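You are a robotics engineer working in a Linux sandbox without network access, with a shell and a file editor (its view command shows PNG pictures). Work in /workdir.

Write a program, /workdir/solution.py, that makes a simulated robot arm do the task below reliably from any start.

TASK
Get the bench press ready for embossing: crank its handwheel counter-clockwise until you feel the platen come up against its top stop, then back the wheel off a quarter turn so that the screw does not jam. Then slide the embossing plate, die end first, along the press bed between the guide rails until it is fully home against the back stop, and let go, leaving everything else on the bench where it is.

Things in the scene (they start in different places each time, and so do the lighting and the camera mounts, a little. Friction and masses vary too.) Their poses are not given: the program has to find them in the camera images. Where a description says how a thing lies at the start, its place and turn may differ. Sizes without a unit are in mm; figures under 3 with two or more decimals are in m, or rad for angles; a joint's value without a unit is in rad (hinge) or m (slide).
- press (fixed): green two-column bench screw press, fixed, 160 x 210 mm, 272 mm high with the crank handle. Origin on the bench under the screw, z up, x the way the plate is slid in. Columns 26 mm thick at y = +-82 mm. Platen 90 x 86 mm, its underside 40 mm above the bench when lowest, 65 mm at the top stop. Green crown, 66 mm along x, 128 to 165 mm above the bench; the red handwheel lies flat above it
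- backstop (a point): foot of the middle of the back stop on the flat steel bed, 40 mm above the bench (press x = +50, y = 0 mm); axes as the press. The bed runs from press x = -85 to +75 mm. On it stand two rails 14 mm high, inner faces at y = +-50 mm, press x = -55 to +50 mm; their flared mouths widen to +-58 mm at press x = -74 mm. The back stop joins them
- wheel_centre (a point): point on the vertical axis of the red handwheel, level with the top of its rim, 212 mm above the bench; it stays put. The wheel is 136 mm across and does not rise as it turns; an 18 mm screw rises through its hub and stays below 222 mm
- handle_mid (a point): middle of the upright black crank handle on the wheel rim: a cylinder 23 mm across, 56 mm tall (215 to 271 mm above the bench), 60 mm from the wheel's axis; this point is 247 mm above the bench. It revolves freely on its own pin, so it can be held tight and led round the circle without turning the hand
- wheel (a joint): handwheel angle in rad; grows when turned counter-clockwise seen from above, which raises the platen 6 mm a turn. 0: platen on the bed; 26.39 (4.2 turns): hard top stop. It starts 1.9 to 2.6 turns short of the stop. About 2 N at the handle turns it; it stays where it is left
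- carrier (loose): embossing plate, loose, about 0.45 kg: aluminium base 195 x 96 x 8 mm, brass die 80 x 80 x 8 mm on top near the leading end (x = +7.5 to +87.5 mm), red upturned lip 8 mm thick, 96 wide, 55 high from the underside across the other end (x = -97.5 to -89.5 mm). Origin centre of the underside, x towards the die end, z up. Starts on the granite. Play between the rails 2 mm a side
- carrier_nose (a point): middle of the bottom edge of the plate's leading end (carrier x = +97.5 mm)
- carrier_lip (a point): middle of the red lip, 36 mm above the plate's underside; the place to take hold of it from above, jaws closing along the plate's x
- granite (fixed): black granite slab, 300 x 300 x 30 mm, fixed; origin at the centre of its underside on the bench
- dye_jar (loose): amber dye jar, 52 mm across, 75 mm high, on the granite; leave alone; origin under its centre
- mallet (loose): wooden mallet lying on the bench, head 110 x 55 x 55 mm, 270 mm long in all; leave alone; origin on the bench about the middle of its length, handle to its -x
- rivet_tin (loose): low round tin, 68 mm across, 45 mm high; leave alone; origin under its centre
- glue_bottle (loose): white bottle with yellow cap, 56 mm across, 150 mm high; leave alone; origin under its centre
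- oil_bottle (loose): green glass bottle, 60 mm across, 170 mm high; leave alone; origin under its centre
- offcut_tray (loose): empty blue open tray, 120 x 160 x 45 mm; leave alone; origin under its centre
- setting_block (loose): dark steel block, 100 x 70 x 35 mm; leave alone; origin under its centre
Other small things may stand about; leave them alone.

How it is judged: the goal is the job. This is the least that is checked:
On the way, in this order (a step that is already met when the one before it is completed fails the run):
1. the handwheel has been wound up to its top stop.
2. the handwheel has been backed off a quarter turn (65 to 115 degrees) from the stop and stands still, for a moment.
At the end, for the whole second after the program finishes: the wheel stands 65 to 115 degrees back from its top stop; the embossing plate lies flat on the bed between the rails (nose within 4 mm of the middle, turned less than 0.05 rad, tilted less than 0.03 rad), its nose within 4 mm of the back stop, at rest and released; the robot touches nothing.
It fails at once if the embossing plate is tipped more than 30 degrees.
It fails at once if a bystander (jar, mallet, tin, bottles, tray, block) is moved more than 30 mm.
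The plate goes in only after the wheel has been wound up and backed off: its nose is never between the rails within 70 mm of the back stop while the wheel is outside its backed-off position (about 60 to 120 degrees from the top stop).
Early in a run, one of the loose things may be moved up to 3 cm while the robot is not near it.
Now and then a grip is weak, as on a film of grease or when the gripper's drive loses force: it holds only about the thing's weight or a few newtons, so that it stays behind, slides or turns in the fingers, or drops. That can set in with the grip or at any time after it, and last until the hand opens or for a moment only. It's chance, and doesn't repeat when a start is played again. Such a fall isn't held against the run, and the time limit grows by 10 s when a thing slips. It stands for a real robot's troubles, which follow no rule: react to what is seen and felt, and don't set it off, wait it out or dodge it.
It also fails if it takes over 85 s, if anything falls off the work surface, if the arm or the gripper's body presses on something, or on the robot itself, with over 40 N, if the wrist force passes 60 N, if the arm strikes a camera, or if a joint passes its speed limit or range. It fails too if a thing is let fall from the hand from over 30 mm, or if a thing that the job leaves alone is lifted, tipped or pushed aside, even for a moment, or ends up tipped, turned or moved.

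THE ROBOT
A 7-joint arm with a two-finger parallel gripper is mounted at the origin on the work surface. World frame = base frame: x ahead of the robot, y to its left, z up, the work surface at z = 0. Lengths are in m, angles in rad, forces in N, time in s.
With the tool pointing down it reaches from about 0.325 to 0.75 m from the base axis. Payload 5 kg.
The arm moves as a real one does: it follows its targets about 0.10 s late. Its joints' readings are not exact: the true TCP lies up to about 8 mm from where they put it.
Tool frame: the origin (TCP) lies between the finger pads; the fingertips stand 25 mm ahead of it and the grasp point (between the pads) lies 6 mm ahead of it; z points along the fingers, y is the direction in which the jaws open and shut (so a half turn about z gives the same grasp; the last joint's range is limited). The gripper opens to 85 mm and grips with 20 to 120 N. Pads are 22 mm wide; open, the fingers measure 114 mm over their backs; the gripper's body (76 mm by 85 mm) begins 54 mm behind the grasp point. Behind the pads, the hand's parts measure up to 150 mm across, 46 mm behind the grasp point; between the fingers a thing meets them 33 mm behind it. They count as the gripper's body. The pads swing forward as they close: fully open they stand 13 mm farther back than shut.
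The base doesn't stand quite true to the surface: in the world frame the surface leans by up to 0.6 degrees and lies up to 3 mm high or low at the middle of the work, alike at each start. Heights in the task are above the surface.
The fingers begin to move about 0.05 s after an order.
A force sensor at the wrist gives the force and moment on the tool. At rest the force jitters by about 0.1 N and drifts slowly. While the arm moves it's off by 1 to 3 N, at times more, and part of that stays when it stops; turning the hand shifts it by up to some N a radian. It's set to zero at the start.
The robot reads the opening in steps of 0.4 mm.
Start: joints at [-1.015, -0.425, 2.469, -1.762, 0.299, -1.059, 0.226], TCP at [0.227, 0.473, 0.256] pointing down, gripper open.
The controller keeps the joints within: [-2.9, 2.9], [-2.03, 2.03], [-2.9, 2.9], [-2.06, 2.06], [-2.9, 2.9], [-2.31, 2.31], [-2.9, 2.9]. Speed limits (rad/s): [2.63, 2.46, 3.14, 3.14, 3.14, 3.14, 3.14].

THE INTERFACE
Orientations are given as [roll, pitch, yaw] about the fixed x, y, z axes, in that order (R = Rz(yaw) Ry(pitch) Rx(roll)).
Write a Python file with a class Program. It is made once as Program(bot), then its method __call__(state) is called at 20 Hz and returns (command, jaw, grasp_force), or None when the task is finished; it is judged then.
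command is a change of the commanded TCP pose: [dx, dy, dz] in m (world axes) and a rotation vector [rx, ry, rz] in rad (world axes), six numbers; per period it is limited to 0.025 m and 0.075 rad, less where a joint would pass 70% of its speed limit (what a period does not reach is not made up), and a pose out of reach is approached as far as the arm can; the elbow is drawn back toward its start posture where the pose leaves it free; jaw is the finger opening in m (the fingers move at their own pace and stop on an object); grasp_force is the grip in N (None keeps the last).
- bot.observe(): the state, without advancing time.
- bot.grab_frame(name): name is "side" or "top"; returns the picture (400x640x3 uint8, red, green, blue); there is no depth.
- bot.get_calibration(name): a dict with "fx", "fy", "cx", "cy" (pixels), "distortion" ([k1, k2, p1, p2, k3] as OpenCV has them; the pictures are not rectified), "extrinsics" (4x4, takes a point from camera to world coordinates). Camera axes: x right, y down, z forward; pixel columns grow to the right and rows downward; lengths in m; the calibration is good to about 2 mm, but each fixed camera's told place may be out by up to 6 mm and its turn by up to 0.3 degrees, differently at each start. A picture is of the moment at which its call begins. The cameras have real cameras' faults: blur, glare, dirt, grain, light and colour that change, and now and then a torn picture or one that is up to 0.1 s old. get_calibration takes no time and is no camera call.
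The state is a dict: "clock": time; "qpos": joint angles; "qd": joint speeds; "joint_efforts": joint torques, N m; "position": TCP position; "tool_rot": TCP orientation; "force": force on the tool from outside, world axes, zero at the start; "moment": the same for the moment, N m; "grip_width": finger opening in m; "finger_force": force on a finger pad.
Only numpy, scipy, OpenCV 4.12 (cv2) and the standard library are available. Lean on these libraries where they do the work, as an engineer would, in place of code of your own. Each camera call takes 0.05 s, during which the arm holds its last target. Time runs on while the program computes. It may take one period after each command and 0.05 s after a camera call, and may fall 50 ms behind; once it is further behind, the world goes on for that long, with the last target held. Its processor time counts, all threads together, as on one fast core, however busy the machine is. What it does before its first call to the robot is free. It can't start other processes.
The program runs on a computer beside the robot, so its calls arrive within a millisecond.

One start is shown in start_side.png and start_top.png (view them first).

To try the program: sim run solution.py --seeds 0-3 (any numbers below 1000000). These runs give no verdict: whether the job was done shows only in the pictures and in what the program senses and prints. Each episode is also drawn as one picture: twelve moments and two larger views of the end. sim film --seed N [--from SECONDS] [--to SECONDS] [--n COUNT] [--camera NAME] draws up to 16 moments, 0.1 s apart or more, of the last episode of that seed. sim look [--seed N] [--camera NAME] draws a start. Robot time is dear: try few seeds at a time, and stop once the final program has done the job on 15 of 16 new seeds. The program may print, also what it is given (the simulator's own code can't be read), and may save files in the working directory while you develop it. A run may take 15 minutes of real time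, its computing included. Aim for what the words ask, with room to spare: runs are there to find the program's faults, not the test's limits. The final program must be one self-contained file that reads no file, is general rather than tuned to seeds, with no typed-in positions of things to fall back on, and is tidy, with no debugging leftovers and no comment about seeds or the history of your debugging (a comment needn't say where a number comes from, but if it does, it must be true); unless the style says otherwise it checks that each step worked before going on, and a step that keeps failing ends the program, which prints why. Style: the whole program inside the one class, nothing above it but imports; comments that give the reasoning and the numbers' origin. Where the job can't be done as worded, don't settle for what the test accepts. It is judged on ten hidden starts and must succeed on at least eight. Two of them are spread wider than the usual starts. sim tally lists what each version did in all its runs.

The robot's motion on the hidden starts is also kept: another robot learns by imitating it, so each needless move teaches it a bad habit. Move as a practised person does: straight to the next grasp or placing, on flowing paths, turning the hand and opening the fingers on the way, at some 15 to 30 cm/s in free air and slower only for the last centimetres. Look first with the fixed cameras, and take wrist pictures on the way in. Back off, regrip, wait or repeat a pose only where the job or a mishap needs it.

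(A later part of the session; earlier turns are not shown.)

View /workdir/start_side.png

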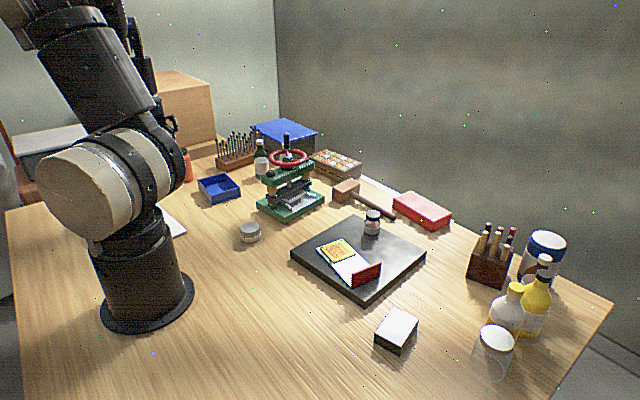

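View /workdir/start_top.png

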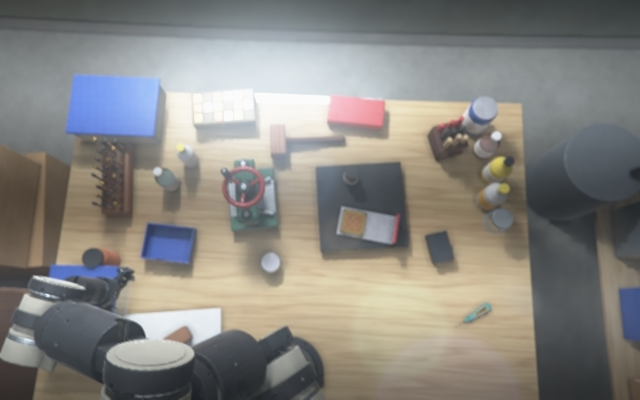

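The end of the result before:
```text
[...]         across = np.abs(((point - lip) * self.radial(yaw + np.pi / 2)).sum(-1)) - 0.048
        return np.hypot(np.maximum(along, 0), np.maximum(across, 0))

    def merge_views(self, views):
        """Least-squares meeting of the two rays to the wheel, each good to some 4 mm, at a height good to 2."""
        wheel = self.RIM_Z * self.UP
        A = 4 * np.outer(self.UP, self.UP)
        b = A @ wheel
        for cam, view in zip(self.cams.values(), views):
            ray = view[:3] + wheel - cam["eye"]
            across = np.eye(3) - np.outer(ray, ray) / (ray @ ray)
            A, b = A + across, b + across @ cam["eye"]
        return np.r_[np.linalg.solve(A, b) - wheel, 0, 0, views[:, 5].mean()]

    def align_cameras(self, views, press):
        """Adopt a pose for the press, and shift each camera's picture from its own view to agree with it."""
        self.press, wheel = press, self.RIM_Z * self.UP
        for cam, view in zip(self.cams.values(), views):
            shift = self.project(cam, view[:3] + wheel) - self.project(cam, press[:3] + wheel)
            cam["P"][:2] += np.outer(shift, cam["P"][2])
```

```bash
cd /workdir; sim film --seed 213 --from 18 --to 25 --n 12 --camera side; sim film --seed 208 --from 26.5 --to 30.1 --n 6 --camera side; grep -h "^seed.*ran" fin*.txt | awk '{print $4}' | tr -d '(' | sort -n | sed -n '1p;$p'
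```

```text
picture: /workdir/pics/part_3_213.png
picture: /workdir/pics/part_4_208.png
26.79
30.91
```

View /workdir/pics/part_3_213.png

View /workdir/pics/part_4_208.png

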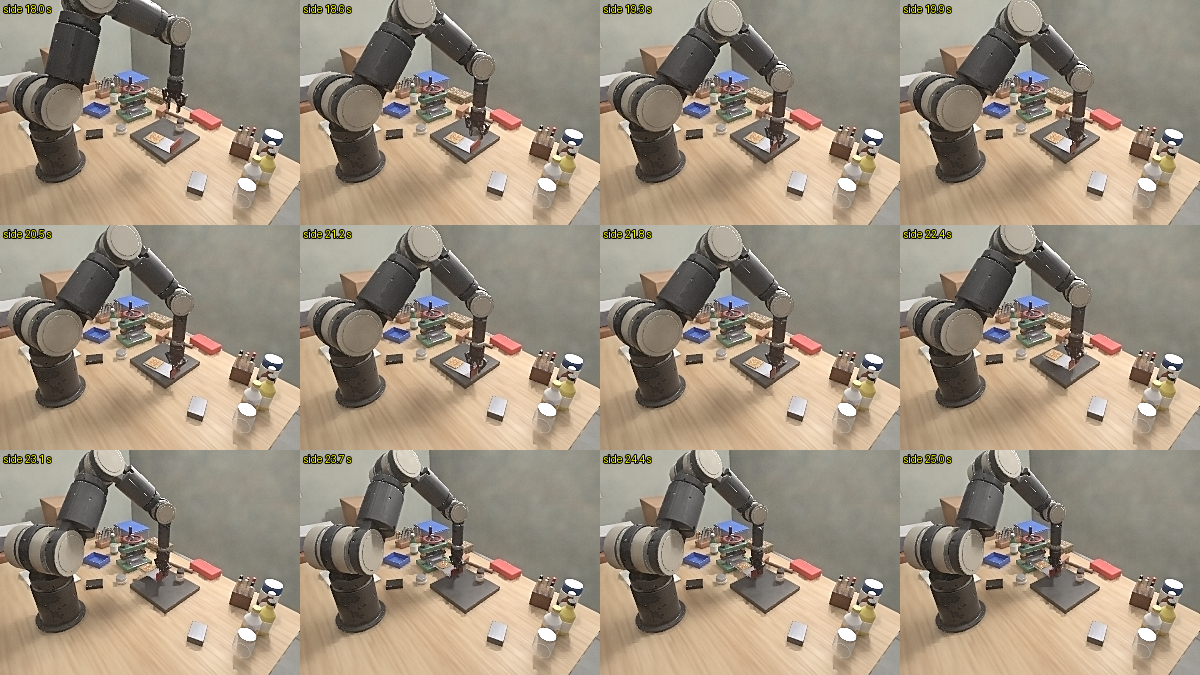

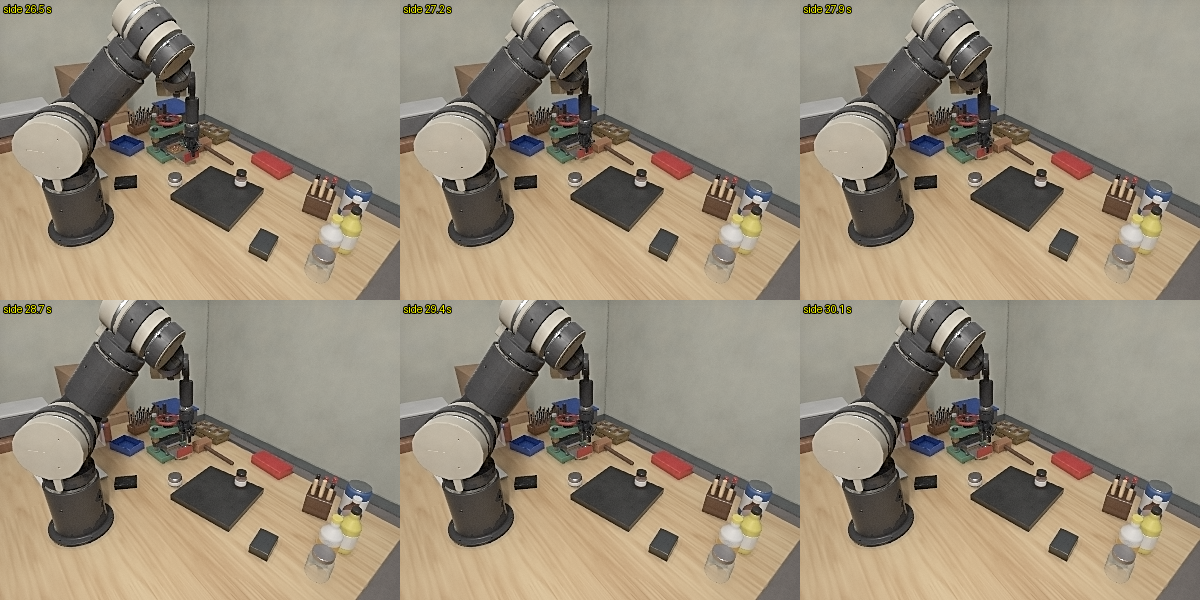

